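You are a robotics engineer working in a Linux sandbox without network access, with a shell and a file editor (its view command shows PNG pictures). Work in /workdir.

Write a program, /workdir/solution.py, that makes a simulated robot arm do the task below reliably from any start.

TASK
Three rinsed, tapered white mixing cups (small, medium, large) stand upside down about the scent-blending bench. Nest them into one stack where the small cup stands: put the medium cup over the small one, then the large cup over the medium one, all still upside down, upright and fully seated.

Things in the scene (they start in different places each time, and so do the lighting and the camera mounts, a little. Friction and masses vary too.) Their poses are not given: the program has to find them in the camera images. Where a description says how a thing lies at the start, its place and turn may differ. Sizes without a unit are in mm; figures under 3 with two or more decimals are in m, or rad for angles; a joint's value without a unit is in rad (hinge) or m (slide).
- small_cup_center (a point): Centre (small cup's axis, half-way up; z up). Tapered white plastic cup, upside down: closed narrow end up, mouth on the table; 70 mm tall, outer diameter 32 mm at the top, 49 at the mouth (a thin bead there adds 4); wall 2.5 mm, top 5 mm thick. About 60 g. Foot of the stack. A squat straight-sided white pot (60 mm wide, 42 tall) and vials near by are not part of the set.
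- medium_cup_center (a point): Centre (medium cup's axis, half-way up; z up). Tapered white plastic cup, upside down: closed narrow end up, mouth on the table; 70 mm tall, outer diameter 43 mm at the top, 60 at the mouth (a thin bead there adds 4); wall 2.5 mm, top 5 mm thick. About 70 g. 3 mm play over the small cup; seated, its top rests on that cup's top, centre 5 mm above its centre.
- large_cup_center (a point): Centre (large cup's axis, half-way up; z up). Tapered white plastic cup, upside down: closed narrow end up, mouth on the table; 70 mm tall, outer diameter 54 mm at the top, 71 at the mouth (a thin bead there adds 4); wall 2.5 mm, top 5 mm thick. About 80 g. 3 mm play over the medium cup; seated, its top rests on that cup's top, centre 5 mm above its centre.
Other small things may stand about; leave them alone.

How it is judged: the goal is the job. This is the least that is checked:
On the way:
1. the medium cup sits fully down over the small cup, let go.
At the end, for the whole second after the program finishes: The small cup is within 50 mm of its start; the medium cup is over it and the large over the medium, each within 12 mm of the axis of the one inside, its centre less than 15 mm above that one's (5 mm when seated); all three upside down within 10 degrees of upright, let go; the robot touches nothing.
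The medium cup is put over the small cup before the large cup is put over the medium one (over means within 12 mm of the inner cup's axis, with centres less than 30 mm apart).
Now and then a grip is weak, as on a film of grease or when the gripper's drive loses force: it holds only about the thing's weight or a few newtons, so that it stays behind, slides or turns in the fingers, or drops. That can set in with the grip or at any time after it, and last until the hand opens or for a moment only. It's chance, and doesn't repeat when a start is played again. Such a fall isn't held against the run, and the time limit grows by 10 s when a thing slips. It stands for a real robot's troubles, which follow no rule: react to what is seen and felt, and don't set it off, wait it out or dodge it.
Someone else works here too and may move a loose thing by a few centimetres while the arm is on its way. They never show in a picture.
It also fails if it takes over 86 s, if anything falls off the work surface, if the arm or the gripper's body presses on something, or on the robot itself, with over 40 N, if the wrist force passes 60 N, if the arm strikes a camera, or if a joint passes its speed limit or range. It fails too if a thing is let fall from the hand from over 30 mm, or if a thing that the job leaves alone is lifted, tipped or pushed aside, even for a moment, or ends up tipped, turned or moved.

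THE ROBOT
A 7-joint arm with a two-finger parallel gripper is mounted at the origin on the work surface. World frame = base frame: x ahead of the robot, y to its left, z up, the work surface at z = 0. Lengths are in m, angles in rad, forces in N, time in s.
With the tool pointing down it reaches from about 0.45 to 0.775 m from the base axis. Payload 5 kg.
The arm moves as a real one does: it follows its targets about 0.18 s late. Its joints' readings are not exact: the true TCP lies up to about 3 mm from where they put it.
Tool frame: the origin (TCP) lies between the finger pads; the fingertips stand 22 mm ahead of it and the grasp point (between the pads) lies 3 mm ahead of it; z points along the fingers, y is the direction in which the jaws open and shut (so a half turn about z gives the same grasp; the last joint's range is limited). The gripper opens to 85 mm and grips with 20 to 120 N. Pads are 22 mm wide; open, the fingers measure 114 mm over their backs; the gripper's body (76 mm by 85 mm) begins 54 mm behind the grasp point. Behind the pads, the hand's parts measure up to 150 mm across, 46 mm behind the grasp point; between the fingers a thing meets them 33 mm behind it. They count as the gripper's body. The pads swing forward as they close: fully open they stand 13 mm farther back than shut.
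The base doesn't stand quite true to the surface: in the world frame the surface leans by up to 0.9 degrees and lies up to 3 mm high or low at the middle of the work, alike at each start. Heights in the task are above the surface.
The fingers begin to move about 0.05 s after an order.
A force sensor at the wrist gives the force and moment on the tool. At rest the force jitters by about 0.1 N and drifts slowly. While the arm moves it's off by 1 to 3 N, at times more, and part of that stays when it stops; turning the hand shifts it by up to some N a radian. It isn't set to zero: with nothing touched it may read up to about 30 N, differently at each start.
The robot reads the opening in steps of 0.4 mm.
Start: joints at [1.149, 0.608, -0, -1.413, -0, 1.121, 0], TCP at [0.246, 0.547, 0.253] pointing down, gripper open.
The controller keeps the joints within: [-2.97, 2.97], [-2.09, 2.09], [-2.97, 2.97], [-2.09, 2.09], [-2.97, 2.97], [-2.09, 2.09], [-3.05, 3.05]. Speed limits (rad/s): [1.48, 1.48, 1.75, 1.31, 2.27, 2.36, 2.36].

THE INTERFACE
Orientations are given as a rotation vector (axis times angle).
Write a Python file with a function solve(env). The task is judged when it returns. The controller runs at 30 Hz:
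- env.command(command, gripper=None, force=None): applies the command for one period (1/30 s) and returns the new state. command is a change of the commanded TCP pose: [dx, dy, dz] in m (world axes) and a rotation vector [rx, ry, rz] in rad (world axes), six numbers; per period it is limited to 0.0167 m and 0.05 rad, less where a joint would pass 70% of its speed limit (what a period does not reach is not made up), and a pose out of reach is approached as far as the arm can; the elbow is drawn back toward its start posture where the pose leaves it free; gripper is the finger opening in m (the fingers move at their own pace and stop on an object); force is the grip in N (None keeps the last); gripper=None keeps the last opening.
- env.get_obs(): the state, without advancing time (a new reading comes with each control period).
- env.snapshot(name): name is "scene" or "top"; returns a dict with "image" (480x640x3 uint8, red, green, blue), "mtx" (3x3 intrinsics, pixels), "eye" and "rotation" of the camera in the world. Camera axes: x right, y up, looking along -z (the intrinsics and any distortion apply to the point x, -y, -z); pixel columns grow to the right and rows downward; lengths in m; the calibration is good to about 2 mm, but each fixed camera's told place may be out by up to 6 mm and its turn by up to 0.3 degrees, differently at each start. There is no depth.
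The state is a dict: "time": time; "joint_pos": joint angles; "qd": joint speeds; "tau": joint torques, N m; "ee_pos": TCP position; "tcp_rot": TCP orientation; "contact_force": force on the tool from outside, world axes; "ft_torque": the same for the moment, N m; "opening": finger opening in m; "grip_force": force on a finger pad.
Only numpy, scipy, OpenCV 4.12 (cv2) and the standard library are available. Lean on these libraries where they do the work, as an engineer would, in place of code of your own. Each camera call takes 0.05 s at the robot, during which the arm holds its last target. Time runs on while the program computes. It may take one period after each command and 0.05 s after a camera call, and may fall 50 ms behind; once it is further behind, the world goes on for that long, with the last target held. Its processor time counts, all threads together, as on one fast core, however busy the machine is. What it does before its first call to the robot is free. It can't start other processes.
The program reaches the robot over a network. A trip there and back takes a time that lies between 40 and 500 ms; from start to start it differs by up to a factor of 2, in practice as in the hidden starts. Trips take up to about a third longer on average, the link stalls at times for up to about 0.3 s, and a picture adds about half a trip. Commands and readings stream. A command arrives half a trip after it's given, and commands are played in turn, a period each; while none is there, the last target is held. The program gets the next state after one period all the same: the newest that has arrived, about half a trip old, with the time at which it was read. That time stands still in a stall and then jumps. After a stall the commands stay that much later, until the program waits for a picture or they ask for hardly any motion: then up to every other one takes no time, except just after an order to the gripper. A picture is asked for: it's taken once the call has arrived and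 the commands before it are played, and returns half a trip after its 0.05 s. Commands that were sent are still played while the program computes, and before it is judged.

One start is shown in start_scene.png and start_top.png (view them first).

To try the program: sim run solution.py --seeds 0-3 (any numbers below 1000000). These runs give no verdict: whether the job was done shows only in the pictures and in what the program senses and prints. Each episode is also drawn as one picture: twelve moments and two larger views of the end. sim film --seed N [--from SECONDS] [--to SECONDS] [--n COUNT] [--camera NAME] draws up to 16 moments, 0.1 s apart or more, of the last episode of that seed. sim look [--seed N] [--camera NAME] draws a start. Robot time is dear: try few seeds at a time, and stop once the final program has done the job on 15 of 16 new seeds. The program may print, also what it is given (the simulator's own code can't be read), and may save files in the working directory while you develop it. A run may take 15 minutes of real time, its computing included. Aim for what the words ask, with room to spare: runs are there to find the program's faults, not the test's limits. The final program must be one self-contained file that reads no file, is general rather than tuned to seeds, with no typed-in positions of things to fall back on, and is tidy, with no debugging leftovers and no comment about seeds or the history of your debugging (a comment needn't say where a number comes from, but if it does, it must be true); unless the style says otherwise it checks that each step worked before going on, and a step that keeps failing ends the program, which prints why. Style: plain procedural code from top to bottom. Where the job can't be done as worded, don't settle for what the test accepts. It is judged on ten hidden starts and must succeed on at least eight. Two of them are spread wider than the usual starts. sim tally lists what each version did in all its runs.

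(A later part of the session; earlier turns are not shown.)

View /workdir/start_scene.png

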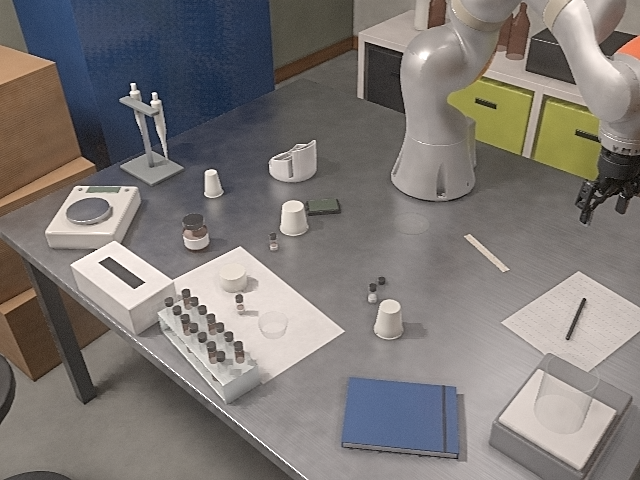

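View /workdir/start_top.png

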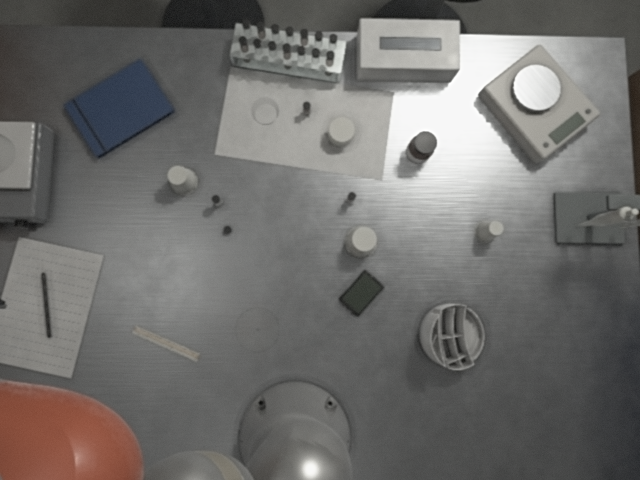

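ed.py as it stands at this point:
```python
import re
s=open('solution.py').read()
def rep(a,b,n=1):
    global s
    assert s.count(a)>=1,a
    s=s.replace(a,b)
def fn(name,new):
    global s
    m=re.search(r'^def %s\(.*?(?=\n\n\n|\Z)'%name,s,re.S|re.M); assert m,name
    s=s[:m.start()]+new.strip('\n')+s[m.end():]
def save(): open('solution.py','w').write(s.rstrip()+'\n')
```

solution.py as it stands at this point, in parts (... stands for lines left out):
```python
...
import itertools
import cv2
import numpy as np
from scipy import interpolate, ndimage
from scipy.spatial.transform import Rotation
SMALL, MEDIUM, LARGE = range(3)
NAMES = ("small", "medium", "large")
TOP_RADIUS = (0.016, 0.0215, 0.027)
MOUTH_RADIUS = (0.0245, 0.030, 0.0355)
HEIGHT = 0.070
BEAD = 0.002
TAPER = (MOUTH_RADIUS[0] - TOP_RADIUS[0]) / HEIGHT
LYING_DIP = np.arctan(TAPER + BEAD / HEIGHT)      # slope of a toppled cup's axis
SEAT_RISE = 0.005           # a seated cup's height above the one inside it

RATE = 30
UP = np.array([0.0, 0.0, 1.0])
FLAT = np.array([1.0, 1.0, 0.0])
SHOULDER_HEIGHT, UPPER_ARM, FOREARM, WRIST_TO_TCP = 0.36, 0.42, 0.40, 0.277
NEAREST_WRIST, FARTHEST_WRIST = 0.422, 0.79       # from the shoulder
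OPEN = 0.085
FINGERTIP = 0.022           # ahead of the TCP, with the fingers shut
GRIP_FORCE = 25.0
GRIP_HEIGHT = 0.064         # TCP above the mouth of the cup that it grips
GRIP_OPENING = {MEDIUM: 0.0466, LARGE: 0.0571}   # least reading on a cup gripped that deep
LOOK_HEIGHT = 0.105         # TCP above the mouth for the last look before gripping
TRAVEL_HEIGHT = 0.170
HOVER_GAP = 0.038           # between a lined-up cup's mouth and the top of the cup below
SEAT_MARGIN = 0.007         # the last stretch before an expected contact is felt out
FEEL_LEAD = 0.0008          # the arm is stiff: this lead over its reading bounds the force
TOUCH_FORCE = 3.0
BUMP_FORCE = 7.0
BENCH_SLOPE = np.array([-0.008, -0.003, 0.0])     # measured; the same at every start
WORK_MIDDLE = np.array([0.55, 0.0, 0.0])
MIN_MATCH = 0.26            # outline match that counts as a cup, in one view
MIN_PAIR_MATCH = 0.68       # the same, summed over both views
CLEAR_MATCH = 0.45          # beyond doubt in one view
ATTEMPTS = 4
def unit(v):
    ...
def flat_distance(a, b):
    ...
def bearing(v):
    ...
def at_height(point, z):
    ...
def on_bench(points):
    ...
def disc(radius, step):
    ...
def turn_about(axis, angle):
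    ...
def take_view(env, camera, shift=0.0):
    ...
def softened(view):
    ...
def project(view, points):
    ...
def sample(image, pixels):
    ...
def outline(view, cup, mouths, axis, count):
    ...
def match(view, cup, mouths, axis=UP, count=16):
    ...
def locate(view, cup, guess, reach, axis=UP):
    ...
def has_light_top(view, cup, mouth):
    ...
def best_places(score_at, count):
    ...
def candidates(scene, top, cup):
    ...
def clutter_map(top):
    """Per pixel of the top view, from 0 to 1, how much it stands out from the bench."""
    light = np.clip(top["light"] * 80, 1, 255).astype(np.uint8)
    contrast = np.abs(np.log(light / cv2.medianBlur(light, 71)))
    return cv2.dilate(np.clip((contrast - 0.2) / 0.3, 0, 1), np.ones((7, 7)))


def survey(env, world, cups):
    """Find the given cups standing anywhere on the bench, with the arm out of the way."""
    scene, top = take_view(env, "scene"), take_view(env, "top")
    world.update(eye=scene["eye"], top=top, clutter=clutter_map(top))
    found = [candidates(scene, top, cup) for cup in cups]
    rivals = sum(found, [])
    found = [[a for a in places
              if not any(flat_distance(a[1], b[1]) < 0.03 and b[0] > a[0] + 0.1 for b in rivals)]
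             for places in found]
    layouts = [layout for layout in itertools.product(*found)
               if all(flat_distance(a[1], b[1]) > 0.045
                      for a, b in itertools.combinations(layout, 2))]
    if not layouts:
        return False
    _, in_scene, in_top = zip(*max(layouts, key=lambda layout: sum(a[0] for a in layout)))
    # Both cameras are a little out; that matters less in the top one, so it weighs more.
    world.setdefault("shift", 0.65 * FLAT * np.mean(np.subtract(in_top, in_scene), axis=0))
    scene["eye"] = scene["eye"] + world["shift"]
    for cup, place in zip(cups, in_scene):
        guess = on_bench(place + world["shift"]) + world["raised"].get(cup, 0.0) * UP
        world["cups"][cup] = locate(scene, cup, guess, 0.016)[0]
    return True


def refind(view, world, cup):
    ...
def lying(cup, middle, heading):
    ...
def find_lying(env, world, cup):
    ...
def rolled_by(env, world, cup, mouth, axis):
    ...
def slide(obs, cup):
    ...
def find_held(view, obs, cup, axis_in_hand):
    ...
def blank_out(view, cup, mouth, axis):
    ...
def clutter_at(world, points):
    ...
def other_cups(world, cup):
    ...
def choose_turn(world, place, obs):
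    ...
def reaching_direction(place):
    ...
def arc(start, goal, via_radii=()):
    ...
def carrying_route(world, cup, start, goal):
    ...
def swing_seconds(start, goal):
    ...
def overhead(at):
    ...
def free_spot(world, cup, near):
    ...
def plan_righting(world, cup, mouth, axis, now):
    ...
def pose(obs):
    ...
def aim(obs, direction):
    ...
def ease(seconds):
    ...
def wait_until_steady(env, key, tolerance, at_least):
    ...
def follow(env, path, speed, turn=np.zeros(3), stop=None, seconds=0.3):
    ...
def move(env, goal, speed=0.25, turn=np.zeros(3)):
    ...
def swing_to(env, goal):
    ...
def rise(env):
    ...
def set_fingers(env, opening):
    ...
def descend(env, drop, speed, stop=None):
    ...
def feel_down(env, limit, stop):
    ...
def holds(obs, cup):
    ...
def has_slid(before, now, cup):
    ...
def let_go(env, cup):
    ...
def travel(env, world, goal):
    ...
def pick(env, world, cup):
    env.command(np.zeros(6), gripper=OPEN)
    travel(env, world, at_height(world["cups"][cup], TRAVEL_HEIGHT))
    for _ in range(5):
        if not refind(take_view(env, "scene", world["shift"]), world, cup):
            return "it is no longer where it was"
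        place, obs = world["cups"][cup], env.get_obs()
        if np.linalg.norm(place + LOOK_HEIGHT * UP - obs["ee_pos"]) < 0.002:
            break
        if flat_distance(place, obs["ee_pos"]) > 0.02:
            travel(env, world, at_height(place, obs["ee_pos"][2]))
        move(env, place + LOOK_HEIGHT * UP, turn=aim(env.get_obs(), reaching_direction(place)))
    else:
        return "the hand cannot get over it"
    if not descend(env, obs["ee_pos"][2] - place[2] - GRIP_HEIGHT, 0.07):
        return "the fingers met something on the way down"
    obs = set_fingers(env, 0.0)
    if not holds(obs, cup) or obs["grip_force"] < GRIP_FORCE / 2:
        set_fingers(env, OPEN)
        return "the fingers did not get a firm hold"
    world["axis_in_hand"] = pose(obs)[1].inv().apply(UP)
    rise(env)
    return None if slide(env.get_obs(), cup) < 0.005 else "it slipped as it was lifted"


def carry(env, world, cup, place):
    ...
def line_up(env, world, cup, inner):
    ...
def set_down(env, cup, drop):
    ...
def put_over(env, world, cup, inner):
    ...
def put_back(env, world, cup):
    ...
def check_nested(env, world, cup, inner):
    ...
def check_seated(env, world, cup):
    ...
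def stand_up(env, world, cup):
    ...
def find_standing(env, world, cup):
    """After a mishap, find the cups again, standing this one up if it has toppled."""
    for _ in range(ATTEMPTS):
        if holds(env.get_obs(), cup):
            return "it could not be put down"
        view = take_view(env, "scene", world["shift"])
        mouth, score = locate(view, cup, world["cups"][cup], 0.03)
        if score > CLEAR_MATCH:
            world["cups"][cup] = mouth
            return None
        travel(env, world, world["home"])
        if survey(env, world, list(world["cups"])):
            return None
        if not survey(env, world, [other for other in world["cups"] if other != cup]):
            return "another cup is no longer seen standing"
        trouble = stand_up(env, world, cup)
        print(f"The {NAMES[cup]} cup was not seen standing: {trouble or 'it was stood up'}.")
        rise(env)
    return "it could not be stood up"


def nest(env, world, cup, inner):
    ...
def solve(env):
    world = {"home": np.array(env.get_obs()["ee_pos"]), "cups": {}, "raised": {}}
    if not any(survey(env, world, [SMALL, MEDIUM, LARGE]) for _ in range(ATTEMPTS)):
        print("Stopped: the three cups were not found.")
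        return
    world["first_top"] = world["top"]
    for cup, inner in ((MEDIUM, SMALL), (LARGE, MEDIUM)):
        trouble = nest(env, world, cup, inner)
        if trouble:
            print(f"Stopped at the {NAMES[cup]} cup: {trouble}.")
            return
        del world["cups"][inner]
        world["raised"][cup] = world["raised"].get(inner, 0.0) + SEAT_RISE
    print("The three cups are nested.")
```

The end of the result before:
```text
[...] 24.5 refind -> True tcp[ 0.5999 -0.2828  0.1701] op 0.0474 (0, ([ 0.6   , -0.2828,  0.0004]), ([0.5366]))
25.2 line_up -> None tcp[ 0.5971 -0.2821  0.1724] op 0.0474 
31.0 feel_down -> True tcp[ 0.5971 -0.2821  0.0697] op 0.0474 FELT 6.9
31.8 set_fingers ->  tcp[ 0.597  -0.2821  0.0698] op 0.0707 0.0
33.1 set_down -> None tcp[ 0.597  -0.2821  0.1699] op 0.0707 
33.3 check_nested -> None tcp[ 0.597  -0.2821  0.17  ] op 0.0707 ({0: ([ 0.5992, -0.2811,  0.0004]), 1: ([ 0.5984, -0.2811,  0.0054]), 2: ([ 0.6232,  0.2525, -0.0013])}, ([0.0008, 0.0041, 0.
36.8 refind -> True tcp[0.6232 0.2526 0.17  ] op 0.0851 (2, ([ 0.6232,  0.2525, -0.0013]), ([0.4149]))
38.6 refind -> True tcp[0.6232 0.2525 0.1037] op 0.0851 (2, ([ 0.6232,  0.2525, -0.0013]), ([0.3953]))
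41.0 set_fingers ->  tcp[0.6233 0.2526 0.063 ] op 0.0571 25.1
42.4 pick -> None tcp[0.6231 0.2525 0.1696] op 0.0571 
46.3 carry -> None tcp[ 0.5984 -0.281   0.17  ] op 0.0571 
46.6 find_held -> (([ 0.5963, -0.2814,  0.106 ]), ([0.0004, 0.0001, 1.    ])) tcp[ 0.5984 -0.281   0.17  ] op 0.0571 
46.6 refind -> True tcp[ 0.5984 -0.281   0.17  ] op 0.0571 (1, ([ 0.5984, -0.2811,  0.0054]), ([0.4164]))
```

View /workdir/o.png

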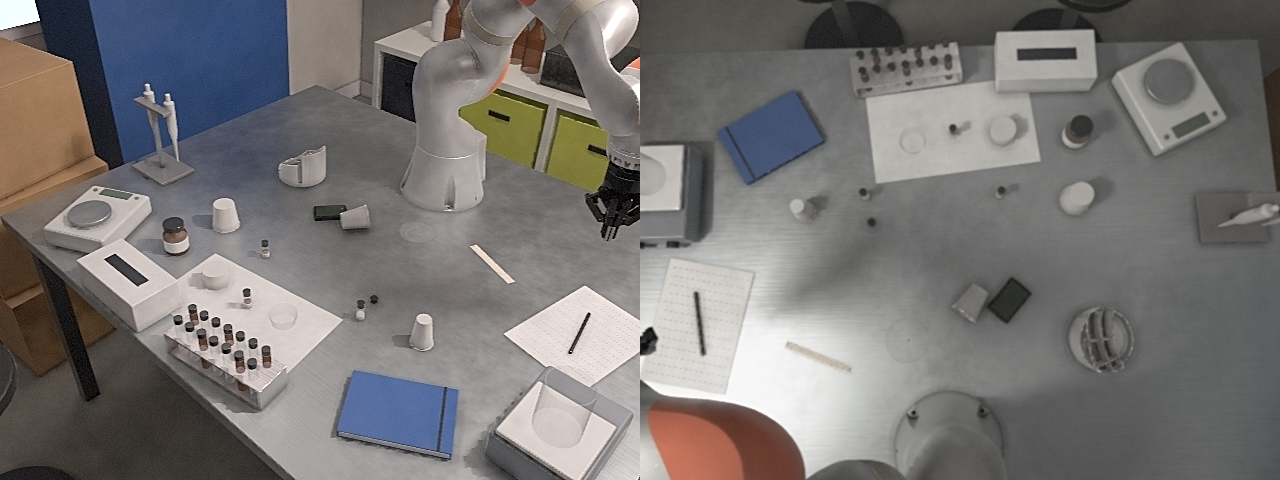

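```bash
cd /workdir; sim tally | tail -3; python3 -c "
from solution import *
import pickle
np.set_printoptions(precision=3,suppress=True)
class E:
    def __init__(s,d): s.d=d
    def snapshot(s,n): return s.d
s,log,ev=pickle.load(open('data/r_23268.pkl','rb'))
f=[o for p,o in log if o['time']>7.6][0]
for p,o in log:
    if 7.85<o['time']<9.5: print(round(o['time'],2),o['ee_pos'][2].round(4),round(o['opening'],4),round(o['grip_force'],1),(o['contact_force']-f['contact_force']).round(1),o['ft_torque']-f['ft_torque'])
ims=[]
for i in (3,5,6):
    o=s[i][3];v=take_view(E(s[i][2]),'scene',ev[0][4]['shift']); m=project(v,o['ee_pos']); x0,y0=int(m.real)-48,int(m.imag)-40
    im=cv2.resize(s[i][2]['image'][y0:y0+110,x0:x0+96,::-1],None,fx=6,fy=6,interpolation=cv2.INTER_CUBIC)
    for q in [(0,0,0)]+[(a*.011,b*o['opening']/2,.009) for a in(-1,1) for b in (-1,1)]:
        p=project(v,o['ee_pos']+pose(o)[1].apply(q)); cv2.circle(im,(int((p.real-x0+.5)*6),int((p.imag-y0+.5)*6)),2,(0,0,255),-1)
    ims.append(im)
cv2.imwrite('o.png',np.hstack(ims))"
```

View /workdir/o.png

```text
version 8, devdrop.py: 3 runs, on seeds 6,9-10; peak wrist force 16 N, highest fall 78 mm, largest shift of a thing to be left alone 25 mm
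version 9, devnear.py: 1 runs, on seeds 4; peak wrist force 13 N, highest fall 0 mm, largest shift of a thing to be left alone 0 mm
The program as it stands hasn't run.
7.88 0.0651 0.074 0.0 [ 0.6 -0.1  0.1] [-0.002  0.002 -0.005]
7.93 0.0651 0.0671 0.0 [0.  0.2 0.2] [-0.004  0.002 -0.   ]
7.96 0.0651 0.0635 0.0 [-0.   0.1  0. ] [-0.003 -0.002 -0.005]
7.99 0.0651 0.0585 0.0 [0.1 0.1 0.1] [-0.004  0.008  0.003]
8.03 0.0651 0.0535 0.0 [0.1 0.1 0.2] [-0.001  0.001 -0.001]
8.06 0.0651 0.0485 3.7 [-1.8  1.   4. ] [ 0.228  0.593 -0.006]
8.08 0.0651 0.047 28.6 [-1.6 -0.8 18.7] [0.03  0.402 0.021]
8.12 0.0652 0.0467 25.8 [-1.2 -0.6 13. ] [0.142 0.384 0.009]
8.16 0.0652 0.0467 25.8 [-1.  -0.4 12.4] [0.137 0.368 0.011]
8.19 0.0652 0.0467 25.8 [-1.2 -0.3 12.5] [0.14  0.371 0.009]
8.22 0.0652 0.0467 25.8 [-1.1 -0.2 12.5] [0.132 0.373 0.013]
8.26 0.0652 0.0467 24.3 [ 0.  -0.2  6.2] [-0.088  0.072 -0.036]
8.29 0.0652 0.0467 24.4 [-0.4 -0.6  6.9] [-0.097  0.069 -0.033]
8.32 0.0652 0.0467 24.4 [-0.3 -0.4  7.2] [-0.102  0.083 -0.036]
8.36 0.0652 0.0467 24.4 [-0.4 -0.2  7.1] [-0.102  0.079 -0.04 ]
8.39 0.0652 0.0467 24.4 [-0.2 -0.2  6.9] [-0.095  0.084 -0.038]
8.42 0.0652 0.0467 24.4 [-0.3 -0.5  7.1] [-0.097  0.085 -0.039]
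8.46 0.0652 0.0467 24.4 [-0.4 -0.6  7.2] [-0.097  0.078 -0.041]
8.5 0.0652 0.0467 23.9 [-0.1 -0.3  3.1] [-0.063  0.008 -0.024]
8.53 0.0654 0.0467 23.1 [-0.2 -0.6  2.2] [-0.104  0.029 -0.025]
8.57 0.0661 0.0467 19.7 [-0.6 -0.6  1.2] [-0.125  0.027 -0.008]
8.6 0.0673 0.0467 15.3 [-0.2 -1.2 -0. ] [-0.131  0.008 -0.   ]
8.62 0.0686 0.0467 11.1 [-0.  -0.9 -0.2] [-0.093  0.003  0.005]
8.67 0.0716 0.046 9.5 [ 0.9  0.3 -0.1] [-0.025  0.034  0.011]
8.69 0.0739 0.0452 12.6 [ 0.7  0.1 -0.2] [-0.029  0.061  0.014]
8.72 0.0774 0.0438 16.3 [-0.8 -0.1  1.5] [-0.115  0.13  -0.015]
8.77 0.0827 0.0377 0.1 [ 2.5  0.3 -1.5] [-0.058 -0.133 -0.003]
8.8 0.0875 0.0327 0.0 [ 1.5  0.4 -0.5] [-0.019  0.01  -0.001]
8.83 0.0928 0.0273 0.0 [ 0.3  1.8 -1.1] [-0.018 -0.003  0.003]
8.85 0.0955 0.0248 0.0 [-0.3  1.3 -0.7] [-0.008  0.008  0.003]
8.89 0.1027 0.018 0.0 [ 0.6  1.1 -0. ] [-0.014  0.004  0.005]
8.91 0.1057 0.0151 0.0 [ 0.9  1.5 -0.7] [-0.012  0.005 -0.   ]
8.95 0.1134 0.0086 0.0 [1.9 1.4 0. ] [-0.008  0.008  0.005]
9.0 0.1227 0.0011 0.0 [ 1.  -0.3 -0.5] [-0.008  0.001  0.003]
9.03 0.1273 0.0 0.0 [0.1 0.4 0. ] [-0.013  0.003  0.007]
9.06 0.1333 0.0 0.0 [-0.   0.3  1.8] [-0.015  0.004  0.003]
9.09 0.1391 0.0 0.0 [ 0.2 -0.6  2.4] [-0.009 -0.004  0.002]
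9.12 0.1432 0.0 0.0 [ 0.5 -1.8  2.2] [-0.014  0.007 -0.001]
9.16 0.1495 0.0 0.0 [ 0.1 -0.2  1.8] [0.    0.011 0.008]
9.2 0.1551 0.0 0.0 [-0.5  0.7  2.3] [-0.016 -0.001  0.002]
9.22 0.158 0.0 0.0 [ 1.3 -1.   1.5] [-0.016  0.     0.006]
9.27 0.162 0.0 0.0 [ 1.4 -0.6  1.4] [-0.011  0.002 -0.003]
9.3 0.1644 0.0 0.0 [0.8 0.2 1.4] [-0.008  0.011 -0.004]
9.32 0.1657 0.0 0.0 [0.3 0.1 1.9] [-0.011  0.006 -0.002]
9.36 0.167 0.0 0.0 [ 0.7 -0.1  1.6] [-0.015 -0.001  0.001]
9.39 0.1679 0.0 0.0 [ 0.4 -0.   0.8] [-0.016  0.     0.001]
9.43 0.1686 0.0 0.0 [0.3 0.5 0.7] [-0.014  0.012 -0.001]
9.46 0.169 0.0 0.0 [ 0.1 -0.2  0.8] [-0.01  -0.002 -0.   ]
```

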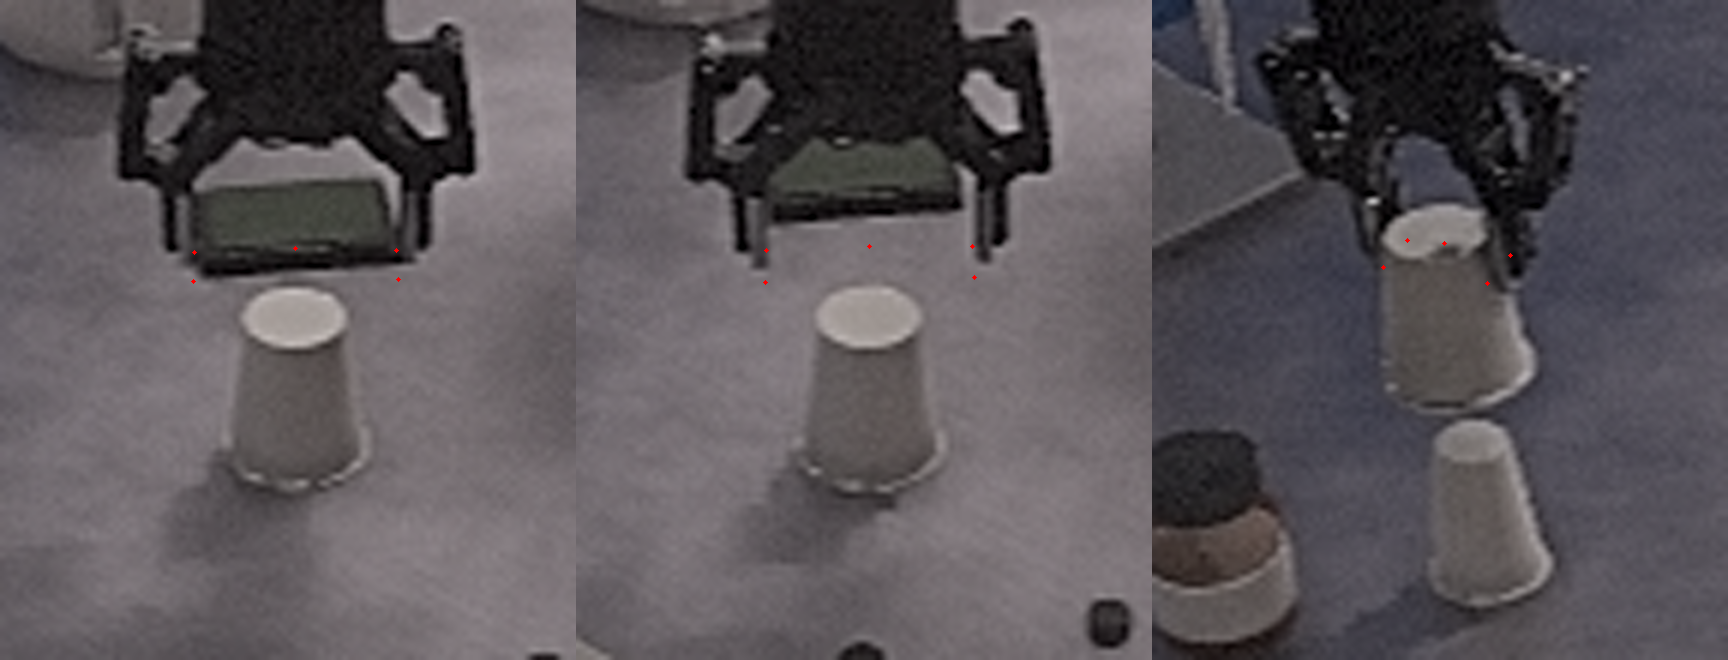

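```bash
cd /workdir; cat > t9.py <<'E'
from solution import *
import pickle,glob,sys
np.set_printoptions(precision=1,suppress=True,linewidth=200,legacy='1.25')
class E:
    def __init__(s,d): s.d=d
    def snapshot(s,n): return s.d
C=[]
for f in sorted(glob.glob('data/r_*.pkl')):
    s,log,ev=pickle.load(open(f,'rb'))
    for p,n,sh,o in s:
        if p=='pick' and o['opening']>.084: C.append((f[7:12],sh,o,take_view(E(sh),'scene',ev[0][4]['shift'])))
def model(view,obs,boxes):
    tcp,hand=pose(obs); P=[];S=[]
    for side in(-1,1):
      for w,y0,y1,z0,z1 in boxes:
        c=np.array(list(itertools.product((-w,w),side*(obs['opening']/2+np.array([y0,y1])),(z0,z1))))
        px=project(view,tcp+hand.apply(c)); h=cv2.convexHull(np.c_[px.real,px.imag].astype(np.float32),returnPoints=False).ravel()
        for a,b in zip(h,np.roll(h,1)):
            if c[a,2]==z1 or c[b,2]==z1:
                l=np.linspace(px[a],px[b],7); P.append((l[1:]+l[:-1])/2); S.append(np.diff(l))
    return np.concatenate(P),np.concatenate(S)
d=disc(.018,.001)
def fit(v,o,boxes):
    P,S=model(v,o,boxes); sh=project(v,o['ee_pos']+d)-project(v,o['ee_pos']); L=abs(S)+1e-9
    sc=(-(sample(v['edges'],P+sh[:,None])*np.conj(S)**2).real/L).sum(1)/L.sum(); k=sc.argmax()
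    return d[k],sc[k],sc[np.linalg.norm(d-d[k],axis=1)>.006].max()/sc[k],P+sh[k]
if __name__=='__main__':
  B=[(.011,0,.0075,-.001,.009)]
  ims=[];last=None
  for t,sh,o,v in C:
    e,s,r,P=fit(v,o,B); u=unit((v['eye']-o['ee_pos'])*FLAT)
    if t!=last: print('\n',t,end=' ')
    last=t; print('(%5.1f %5.1f s%.2f r%.2f)'%(e@u*1e3,e@np.cross(UP,u)*1e3,s,r),end=' ')
    if o['ee_pos'][2]<.12:
        m=project(v,o['ee_pos']); x0,y0=int(m.real)-45,int(m.imag)-38
        im=cv2.resize(sh['image'][y0:y0+58,x0:x0+90,::-1],None,fx=5,fy=5,interpolation=cv2.INTER_CUBIC)
        for p in P[::2]: im[int((p.imag-y0+.5)*5)%290,int((p.real-x0+.5)*5)]=(0,0,255)
        ims.append(im)
  cv2.imwrite('o.png',np.vstack([np.hstack(ims[i:i+4]) for i in range(0,20,4)]))
E
python3 t9.py
```

View /workdir/o.png

```text

 01964 (-10.0   4.1 s0.38 r0.97) ( -9.2   3.4 s0.35 r0.98) ( -9.0   2.0 s0.34 r0.79) ( -8.4   1.2 s0.35 r0.80) 
 09432 (-10.3  -0.1 s0.37 r0.79) ( -9.4  -0.6 s0.43 r0.89) 
 23268 (-11.4   1.0 s0.35 r0.88) (-15.8   7.9 s0.19 r0.75) ( -9.9   1.0 s0.41 r0.90) (-11.4   1.0 s0.36 r0.83) ( -8.0   1.2 s0.51 r0.88) ( -8.6   0.4 s0.48 r0.91) 
 25473 (-12.2  -0.6 s0.42 r0.79) (-10.0  -0.2 s0.27 r0.93) ( -6.2  -2.5 s0.34 r0.91) (-15.2  -6.5 s0.32 r0.89) 
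 36186 ( -8.6  -6.9 s0.34 r0.96) (-10.0  -8.3 s0.42 r0.95) 
 47596 (-12.3  -5.2 s0.40 r0.91) ( -5.0  -6.2 s0.36 r0.91) 
 55217 ( -6.8   5.9 s0.39 r0.89) (  1.7  -4.2 s0.35 r0.91) ( -7.7  -9.5 s0.30 r0.83) ( -6.3  -9.1 s0.35 r0.83) (-10.3  -5.6 s0.29 r0.99) ( -8.9  -5.5 s0.32 r0.92) 
 63683 (-16.1  -7.8 s0.28 r0.96) ( -4.4   0.9 s0.33 r0.85) ( -7.7   1.3 s0.43 r0.85) (-16.2  -7.3 s0.43 r0.81) 
 79503 ( -5.5  -2.7 s0.31 r0.96) ( -5.5  -2.7 s0.39 r0.76) (-17.7  -5.0 s0.29 r0.95) (-17.7  -3.6 s0.28 r0.92) ( -4.8  -3.3 s0.44 r0.94) (-16.9  -3.3 s0.41 r0.99) 
 87476 (  0.2   4.5 s0.32 r0.87) ( -1.2   4.1 s0.30 r0.98) (-16.9   5.6 s0.28 r0.95) ( -6.7  -0.8 s0.26 r0.91) (-16.1   6.2 s0.28 r0.92) ( -6.7  -0.8 s0.28 r0.91) 
 92480 (-12.8  -4.1 s0.43 r0.76) (-14.1  -4.7 s0.45 r0.89) 
 93534 (-16.4  -0.8 s0.32 r0.97) (-17.0  -0.1 s0.34 r0.84) (-18.3  -1.5 s0.41 r0.91) (-16.1  -1.4 s0.43 r0.93) (-13.0   9.0 s0.29 r0.99) (-13.6  -5.3 s0.28 r0.93)
```

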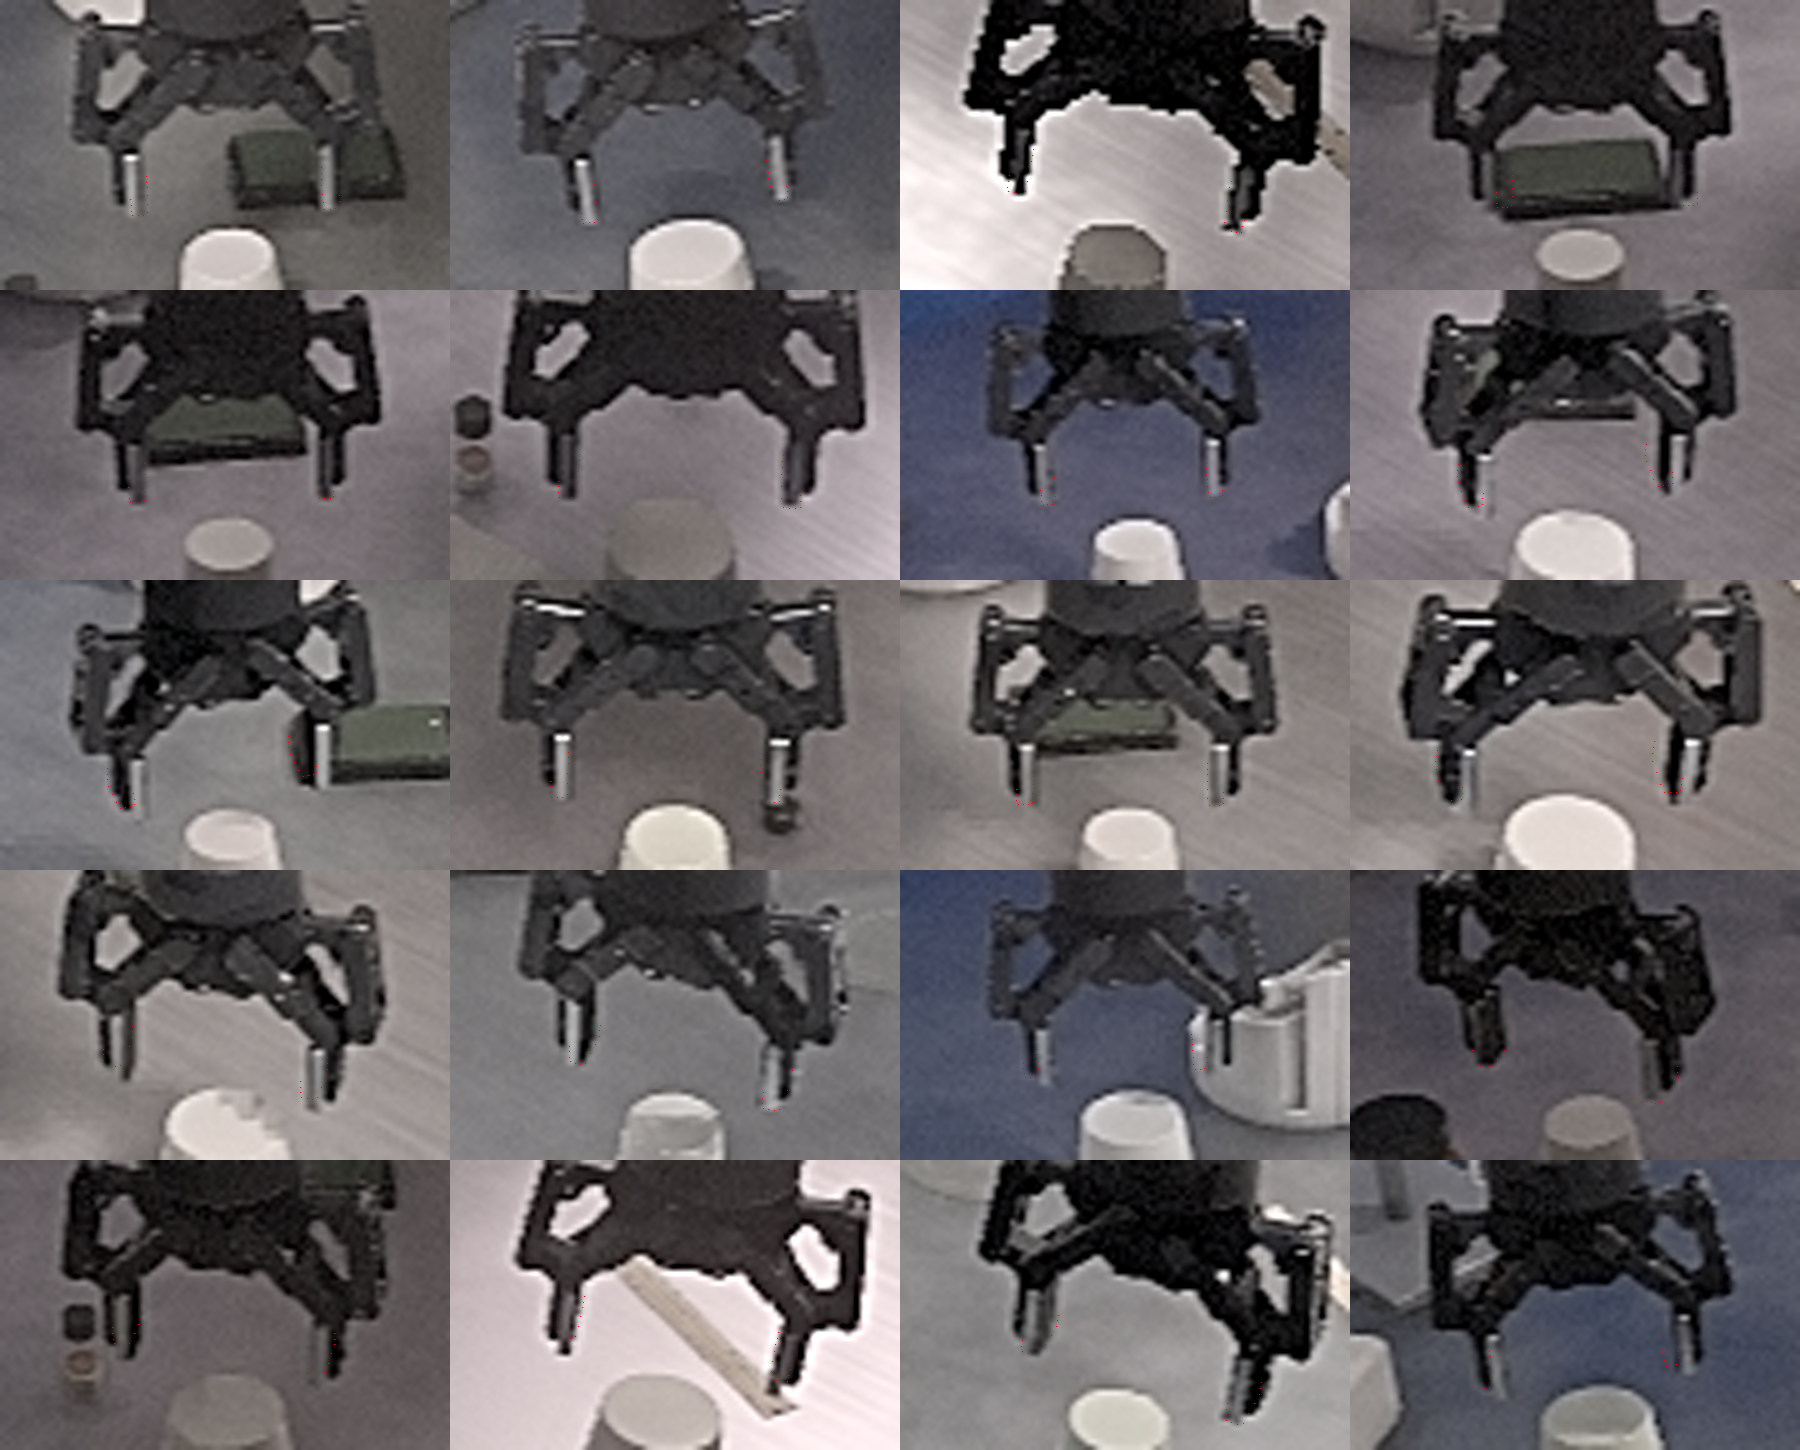

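```bash
cd /workdir; mkdir -p data/old; cp data/r_*.pkl data/old; cat > half.txt <<'E'
def nest(env,world,cup,inner):
    t=pick(env,world,cup)
    if t: return t
    M=[]; s=np.sign(env.get_obs()['joint_pos'][6]); tcp,hand=pose(env.get_obs()); x=hand.apply([1,0,0]); x*=np.sign(x@(world['eye']-tcp))
    for k in range(2):
        if k: move(env,tcp,turn=s*np.pi*UP)
        v=take_view(env,'scene',world['shift']); o=env.get_obs(); M.append(locate(v,cup,o['ee_pos']-GRIP_HEIGHT*UP,.035)[0]-o['ee_pos'])
    e=(M[0]-M[1])/2
    return 'cup in hand, toward camera %.1f, across %.1f mm'%(e@x*1e3,e@np.cross(UP,x)*1e3)+str(M)
E
cat solution.py half.txt trace.txt > devhalf.py; sim run devhalf.py --seeds 1,2,4,8,10 | grep -E "^seed.*ran|Stopped|tag"; python3 t9.py 2>/dev/null | grep -E "87476|55217|23268|92480|93534"
```

```text
seed 1: ran (14.77 s, 1.27 s of it while the program computed)
    Stopped at the medium cup: cup in hand, toward camera -0.5, across 0.3 mm[array([ 0.0006,  0.0046, -0.064 ]), array([ 0.0018,  0.0042, -0.064 ])].
    tag 87476 []
seed 2: ran (15.94 s, 1.43 s of it while the program computed)
    Stopped at the medium cup: cup in hand, toward camera -5.7, across -0.1 mm[array([ 0.003 , -0.0006, -0.064 ]), array([ 0.0114,  0.007 , -0.064 ])].
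    tag 55217 []
seed 4: ran (16.12 s, 1.35 s of it while the program computed)
    Stopped at the medium cup: cup in hand, toward camera 8.2, across -0.8 mm[array([-0.0006,  0.0002, -0.064 ]), array([-0.0138, -0.0098, -0.064 ])].
    tag 23268 []
seed 8: ran (15.7 s, 1.31 s of it while the program computed)
    Stopped at the medium cup: cup in hand, toward camera -4.8, across -0.0 mm[array([ 0.0018, -0.005 , -0.064 ]), array([ 0.0106, -0.001 , -0.064 ])].
    tag 92480 []
seed 10: ran (10.94 s, 1.19 s of it while the program computed)
    Stopped at the medium cup: the fingers did not get a firm hold.
    tag 93534 []
 23268 (-11.4   1.0 s0.35 r0.91) (-15.8   7.9 s0.18 r0.90) 
 55217 ( -6.8   5.9 s0.37 r0.96) (  1.7  -4.2 s0.37 r0.90) 
 87476 ( -1.2   4.1 s0.33 r0.85) (-15.6   2.8 s0.30 r0.96) 
 92480 (-16.0  -3.7 s0.42 r0.91) (-12.8  -4.2 s0.42 r0.93) 
 93534 (-16.4  -0.8 s0.30 r0.98) (-17.0  -0.1 s0.34 r0.92)
```

```bash
cd /workdir; grep set_fingers data/r_93534.txt; cat > t10.py <<'E'
from solution import *
import pickle,glob
np.set_printoptions(precision=1,suppress=True,linewidth=200,legacy='1.25')
class E:
    def __init__(s,d): s.d=d
    def snapshot(s,n): return s.d[n]
B={'87476':(1.2,4.4),'55217':(7.2,3.2),'23268':(-7.2,-4.8),'92480':(6.2,-3)}
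a=np.radians(np.linspace(-95,95,61)); ring=np.c_[np.cos(a),np.sin(a),0*a]; d=disc(.02,.0005)
def fit(v,R):
    c=project(v,d[:,None]+R*ring); P=(c[:,1:]+c[:,:-1])/2;S=np.diff(c);L=abs(S)
    sc=(-(sample(v['edges'],P)*np.conj(S)**2).real/L).sum(1)/L.sum(1); return sc.max(),R,d[sc.argmax()],P[sc.argmax()]
ims=[]
for f in sorted(glob.glob('data/g_*')):
    D=pickle.load(open(f,'rb')); tag='%05d'%(D['scene']['eye'][0]*1e7%1e5); w={'cups':{},'raised':{}}; survey(E(D),w,[0,1,2]); v=w['top']
    s,R,c,P=max((fit(v,R) for R in np.arange(.112,.136,.001)),key=lambda x:x[0])
    s2,_,c2,P=fit(v,.122)
    t=locate(v,1,w['cups'][1],.02)[0]-w['cups'][1]
    print(tag,round(s,2),round(R,3),c[:2]*1e3,'|',round(s2,2),c2[:2]*1e3,'predicted b',(c2-t)[:2]*1e3,B.get(tag))
    im=cv2.resize(D['top']['image'][365:480,225:385,::-1],None,fx=3,fy=3,interpolation=cv2.INTER_CUBIC)
    for p in P[::3]: cv2.circle(im,(int((p.real-224.5)*3),int((p.imag-364.5)*3)),1,(0,0,255),-1)
    ims.append(im)
cv2.imwrite('o.png',np.vstack([np.hstack(ims[i:i+4]) for i in range(0,12,4)]))
E
python3 t10.py
```

View /workdir/o.png

```text
8.8 set_fingers ->  tcp[ 0.603  -0.0695  0.0638] op 0.0499 1.7
9.6 set_fingers ->  tcp[ 0.603  -0.0695  0.0638] op 0.0851 0.0
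87476 0.59 0.123 [-5.   7.5] | 0.56 [-3.5  7.5] predicted b [-0.3  3.9] (1.2, 4.4)
63683 0.5 0.126 [0.5 2.5] | 0.47 [3.5 6.5] predicted b [-3.3  4.9] None
55217 0.41 0.12 [11.   5.5] | 0.4 [ 5. -2.] predicted b [3.8 0.8] (7.2, 3.2)
47596 0.49 0.125 [-1.5 -2.5] | 0.42 [ 2. -1.] predicted b [ 2.  -0.6] None
23268 0.57 0.121 [-1.5  3. ] | 0.55 [-3.  3.] predicted b [-5.4  0.2] (-7.2, -4.8)
25473 0.43 0.119 [-3.   3.5] | 0.39 [ 2.5 -0.5] predicted b [ 2.9 -6.9] None
92480 0.5 0.124 [-1.5  0.5] | 0.44 [2. 0.] predicted b [ 4.8 -0.4] (6.2, -3)
79503 0.67 0.121 [-2.  -3.5] | 0.64 [-3.  -3.5] predicted b [-1.4 -3.9] None
01964 0.48 0.124 [ 0.  -3.5] | 0.41 [-3.5  1.5] predicted b [-7.1  1.5] None
36186 0.51 0.125 [3.5 2.5] | 0.46 [6.  6.5] predicted b [3.2 8.1] None
93534 0.55 0.123 [-1.  0.] | 0.53 [0. 0.] predicted b [0.8 2.4] None
09432 0.61 0.122 [-6.5  0.5] | 0.61 [-6.5  0.5] predicted b [-6.5 -1.9] None
```

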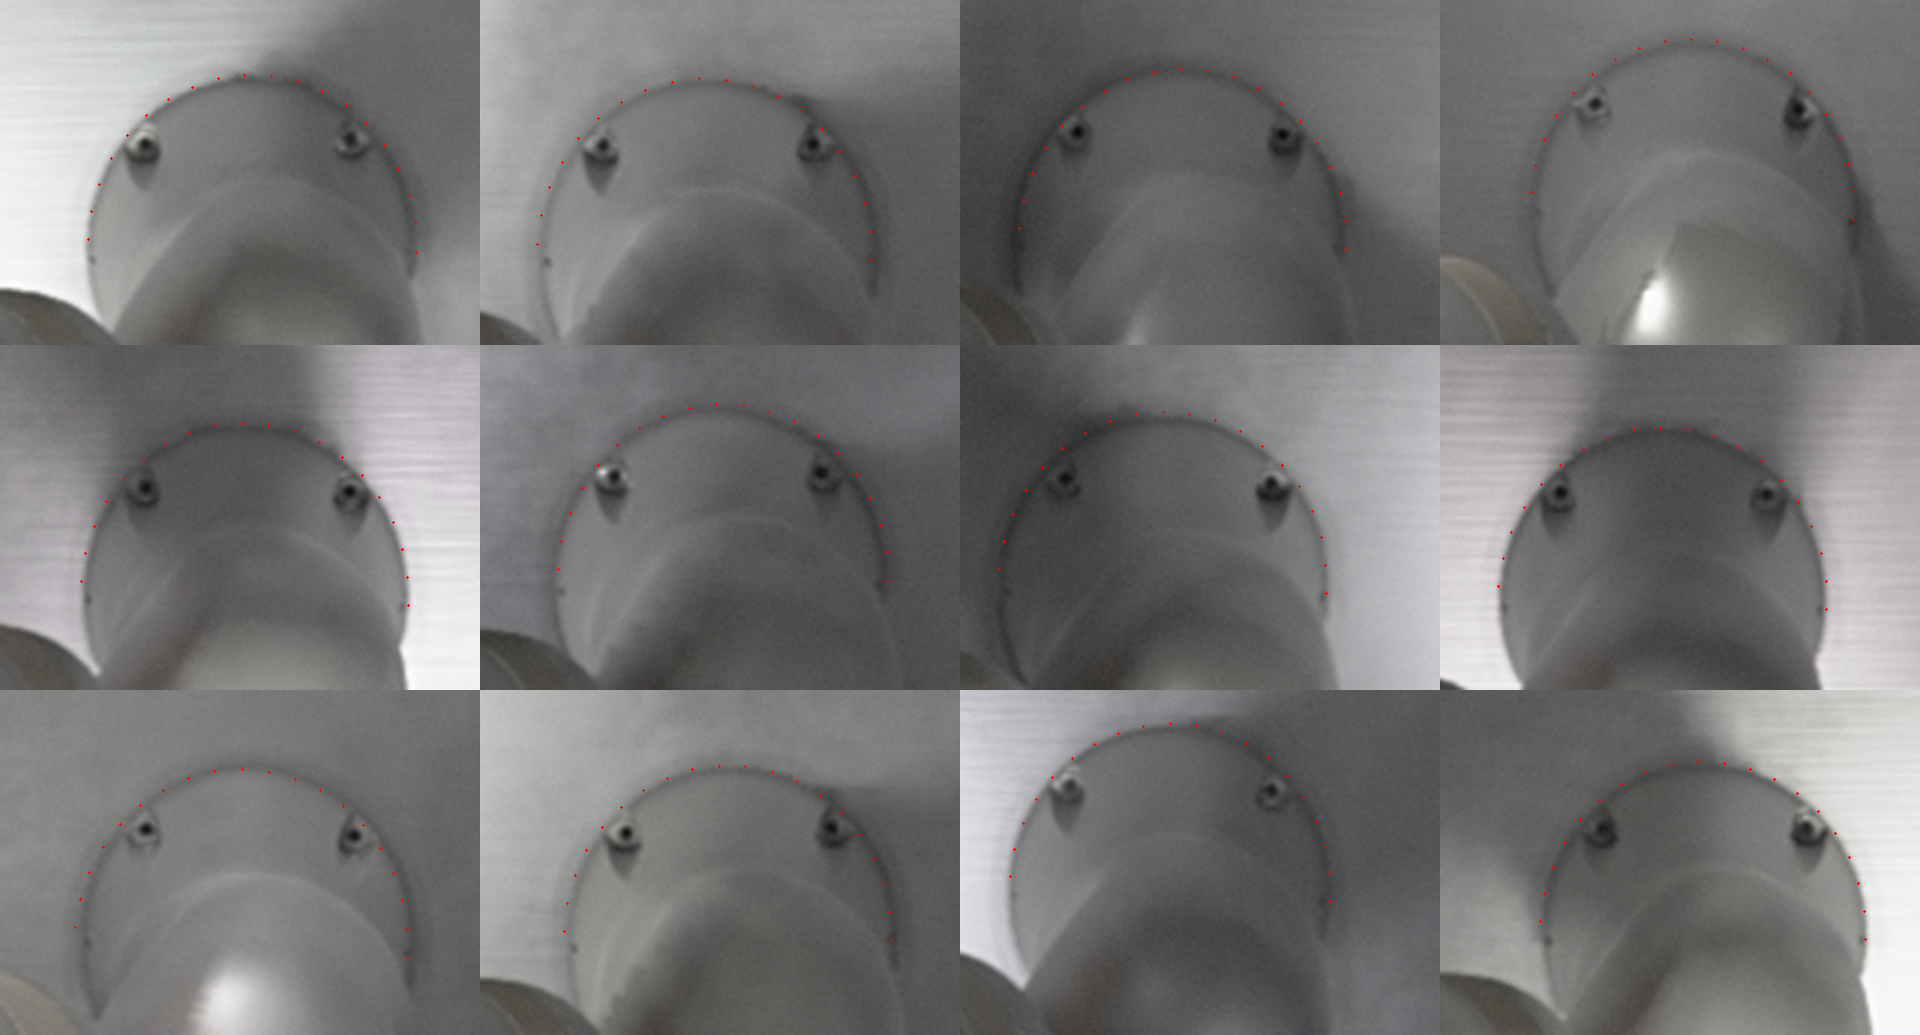

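```bash
cd /workdir; cat > t11.py <<'E'
exec(open('t10.py').read().split('a=np.radians')[0])
A=[]
for f in sorted(glob.glob('data/g_*')):
    D=pickle.load(open(f,'rb')); tag='%05d'%(D['scene']['eye'][0]*1e7%1e5); w={'cups':{},'raised':{}}; survey(E(D),w,[0,1,2]); v=w['top']
    dots=np.log(cv2.GaussianBlur(v['light'],(0,0),2.5)/cv2.GaussianBlur(v['light'],(0,0),.8)); d=disc(.022,.0004); H=[]
    for s in(-1,1):
        p=np.array([.078,s*.078,0])+d; sc=sample(dots,project(v,p)); H.append(p[sc.argmax()]); print('%.2f %.2f'%(sc.max(),sc[flat_distance(p,H[-1])>.007].max()),end=' ')
    t=np.mean([locate(v,c,w['cups'][c],.02)[0]-w['cups'][c] for c in range(3)],0); m=np.mean(H,0); A.append(m)
    print(tag,m[:2]*1e3,(H[1]-H[0])[:2]*1e3,(m-t)[:2]*1e3-B[tag] if tag in B else '')
print(np.mean(A,0)*1e3,np.std(A,0)*1e3)
E
python3 t11.py
```

```text
0.47 0.17 0.60 0.25 87476 [69.8  9.6] [ -1.2 152.8] [72.1  4. ]
0.58 0.20 0.49 0.28 63683 [78.8  3.6] [ -0.8 152.8] 
0.72 0.25 0.75 0.13 55217 [80.4  1. ] [ -0.8 153.2] [71.6  1.4]
0.78 0.30 0.50 0.11 47596 [74.4 -2.6] [  0.8 154.8] 
0.73 0.32 0.61 0.18 23268 [71.2  1.8] [  0.  153.2] [77.6  5.3]
0.65 0.17 0.54 0.28 25473 [74.4  3. ] [  0.8 154. ] 
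0.58 0.46 0.64 0.17 92480 [73.4 -2.2] [  2.  153.2] [68.4  0.9]
0.46 0.16 0.70 0.22 79503 [71.4 -3. ] [ -1.2 152.4] 
0.60 0.23 0.68 0.11 01964 [73.8 -1.8] [ -0.4 153.2] 
0.63 0.26 0.67 0.29 36186 [81.6  4.6] [  0.  153.2] 
0.45 0.11 0.32 0.19 93534 [73.2  2. ] [ -0.8 153.6] 
0.48 0.37 0.44 0.23 09432 [66.  -0.8] [  0.8 152. ] 
[74.   1.3  0. ] [4.3 3.5 0. ]
```

```bash
cd /workdir; cp solution.py prev.py; cat > e7.py <<'E'
from ed import *
rep('def survey(','''def top_camera_error(top):
    """How far from their true place the top camera sees the bolt holes of the robot's base."""
    wide, narrow = (cv2.GaussianBlur(top["light"] + 0.01, (0, 0), s) for s in (2.5, 0.8))
    offsets = disc(0.016, 0.0004)
    darkness = sample(np.log(wide / narrow), project(top, offsets[:, None] + BASE_BOLTS))
    scores = darkness.mean(axis=1)
    return offsets[scores.argmax()] if scores.max() > 0.25 else np.zeros(3)


def survey(''')
rep('''    world.update(eye=scene["eye"], top=top''','''    top["eye"] = top["eye"] - top_camera_error(top)
    world.update(eye=scene["eye"], top=top''')
rep('''    # Both cameras are a little out; that matters less in the top one, so it weighs more.
    world.setdefault("shift", 0.65 * FLAT''','''    # The scene camera is shifted to agree with the top one on average. It judges distance
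    # the less well, so what is left along its line of sight is kept for aiming each grip.
    world.setdefault("shift", FLAT''')
rep('''    for cup, place in zip(cups, in_scene):
''','''    for cup, place, from_above in zip(cups, in_scene, in_top):
''')
rep('''guess, 0.016)[0]
''','''guess, 0.016)[0]
        sight = unit((scene["eye"] - guess) * FLAT)
        world["aim"].setdefault(cup, sight * (sight @ (from_above - world["cups"][cup])))
''')
rep('"cups": {}, "raised": {}}','"cups": {}, "raised": {}, "aim": {}}')
rep('place, obs = world["cups"][cup], env.get_obs()','place, obs = world["cups"][cup] + world["aim"][cup], env.get_obs()')
rep('OPEN = 0.085\n','BASE_BOLTS = np.array([[0.076, -0.076, 0.008], [0.076, 0.076, 0.008]])      # on the robot\nOPEN = 0.085\n')
rep('def aim(','def pointing_turn(');rep('=aim(','=pointing_turn(');rep('= aim(','= pointing_turn(')
rep('''        move(env, place + LOOK_HEIGHT * UP, turn=pointing_turn(env.get_obs(), reaching_direction(place)))''','''        slant = pointing_turn(env.get_obs(), reaching_direction(place))
        move(env, place + LOOK_HEIGHT * UP, turn=slant)''')
rep('locate(view, cup, world["cups"][cup], 0.03)\n        if score > CLEAR','locate(view, cup, world["cups"][cup], 0.05)\n        if score > CLEAR')
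save()
E
python3 e7.py; cat > t12.py <<'E'
exec(open('t10.py').read().split('a=np.radians')[0])
import prev
for f in sorted(glob.glob('data/g_*')):
    D=pickle.load(open(f,'rb')); tag='%05d'%(D['scene']['eye'][0]*1e7%1e5); w={'cups':{},'raised':{},'aim':{}}; survey(E(D),w,[0,1,2]); w0={'cups':{},'raised':{}}; prev.survey(E(D),w0,[0,1,2])
    print(tag,w['shift'][:2]*1e3,np.linalg.norm(list(w['aim'].values()),axis=1)*1e3,(B[tag],(w['cups'][1]+w['aim'][1]-w0['cups'][1])[:2]*1e3+B[tag]) if tag in B else '')
E
python3 t12.py; sed -i 's/\*\.43)/*.44)/; s/=\.465/=.47/' near.txt; cat solution.py near.txt trace.txt > devnear.py; sim run devnear.py --seeds 4;  sed 's/array//g' data/r_23268.txt | cut -c1-170 | head -24; awk 'length>100' solution.py
```

```text
87476 [-5.6 -6.1] [0.6 1.4 2.6] ((1.2, 4.4), array([ 3.3, -3.3]))
63683 [14.5  2. ] [0.2 0.2 0.6] 
55217 [ -1.9 -11.5] [4.3 0.  3. ] ((7.2, 3.2), array([ 2.4, -1.6]))
47596 [0.3 1.9] [0.1 0.2 0.2] 
23268 [5.6 2. ] [0.4 2.3 1.7] ((-7.2, -4.8), array([-1.5, -3.6]))
25473 [2.4 6.1] [0.9 2.  0.1] 
92480 [-3.2  1.7] [0.1 1.3 0.8] ((6.2, -3), array([ 3.9, -1.6]))
79503 [-2.5  3.7] [1.  0.5 0.3] 
01964 [ 8.8 -0.5] [1.4 1.2 0.6] 
36186 [ 0.7 -8.9] [2.5 0.2 3. ] 
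93534 [-1.1 -8. ] [1.3 0.7 0.6] 
09432 [6.7 7.7] [1.  0.4 0.9] 
seed 4: ran (58.88 s, 1.62 s of it while the program computed)
  peaks (forces smoothed over 0.04 s; joint_speed as a share of its limit): {'wrist_N': 18.37, 'joint_speed': 0.6}
  printed:
    The three cups are nested.
    tag 23268 [' 6.7', ' 7.2', ' 6.3']
seed 4 drawn, picture: /workdir/pics/film_42_4.png
1 run
1.5 survey -> True tcp[0.2456 0.5474 0.2533] op 0.0854 ({0: ([ 0.6036, -0.2831,  0.0004]), 1: ([ 0.4368, -0.0399,  0.001 ]), 2: ([ 0.628 ,  0.2505, -0.0014])}, ([0.0056, 
4.7 refind -> True tcp[ 0.4368 -0.0399  0.17  ] op 0.0851 (1, ([ 0.4368, -0.0399,  0.001 ]), ([0.4151]))
6.0 refind -> True tcp[ 0.4384 -0.0384  0.106 ] op 0.0851 (1, ([ 0.4368, -0.0399,  0.001 ]), ([0.4145]))
8.2 set_fingers ->  tcp[ 0.4385 -0.0384  0.0652] op 0.0477 24.0
9.6 pick -> None tcp[ 0.4384 -0.0384  0.1697] op 0.0477 
15.2 feel_down -> True tcp[ 0.4384 -0.0384  0.0655] op 0.0477 FELT 6.7
15.9 set_fingers ->  tcp[ 0.4384 -0.0384  0.0655] op 0.0707 0.0
17.3 set_down -> None tcp[ 0.4384 -0.0384  0.1699] op 0.0707 
17.3 put_back -> None tcp[ 0.4384 -0.0384  0.1699] op 0.0707 
18.3 refind -> True tcp[ 0.4382 -0.04    0.1701] op 0.0851 (1, ([ 0.4382, -0.04  ,  0.001 ]), ([0.3897]))
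19.7 refind -> True tcp[ 0.4398 -0.0385  0.106 ] op 0.0851 (1, ([ 0.4382, -0.04  ,  0.001 ]), ([0.3954]))
22.0 set_fingers ->  tcp[ 0.4398 -0.0385  0.0652] op 0.0481 23.7
23.4 pick -> None tcp[ 0.4398 -0.0385  0.1697] op 0.0481 
26.1 carry -> None tcp[ 0.6035 -0.283   0.17  ] op 0.0481 
26.4 find_held -> (([ 0.6042, -0.2862,  0.1061]), ([-0.    ,  0.0001,  1.    ])) tcp[ 0.6036 -0.2831  0.17  ] op 0.0481 
26.4 refind -> True tcp[ 0.6036 -0.2831  0.17  ] op 0.0481 (0, ([ 0.6036, -0.2831,  0.0004]), ([0.5234]))
27.2 line_up -> None tcp[ 0.6031 -0.2799  0.1723] op 0.0481 
33.0 feel_down -> True tcp[ 0.6031 -0.28    0.0693] op 0.0481 FELT 7.2
33.8 set_fingers ->  tcp[ 0.6031 -0.2799  0.0693] op 0.0707 0.0
35.4 set_down -> None tcp[ 0.6031 -0.2799  0.1699] op 0.0707 
35.6 check_nested -> None tcp[ 0.6031 -0.2799  0.17  ] op 0.0707 ({0: ([ 0.6023, -0.2803,  0.0004]), 1: ([ 0.6027, -0.2795,  0.0054]), 2: ([ 0.6267,  0.2533, -0.0014])}, 
39.1 refind -> True tcp[0.6267 0.2534 0.17  ] op 0.0851 (2, ([ 0.6267,  0.2533, -0.0014]), ([0.4102]))
40.6 refind -> True tcp[0.6253 0.2523 0.1036] op 0.0851 (2, ([ 0.6267,  0.2533, -0.0014]), ([0.3938]))
42.9 set_fingers ->  tcp[0.6255 0.2523 0.063 ] op 0.0582 25.0
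```

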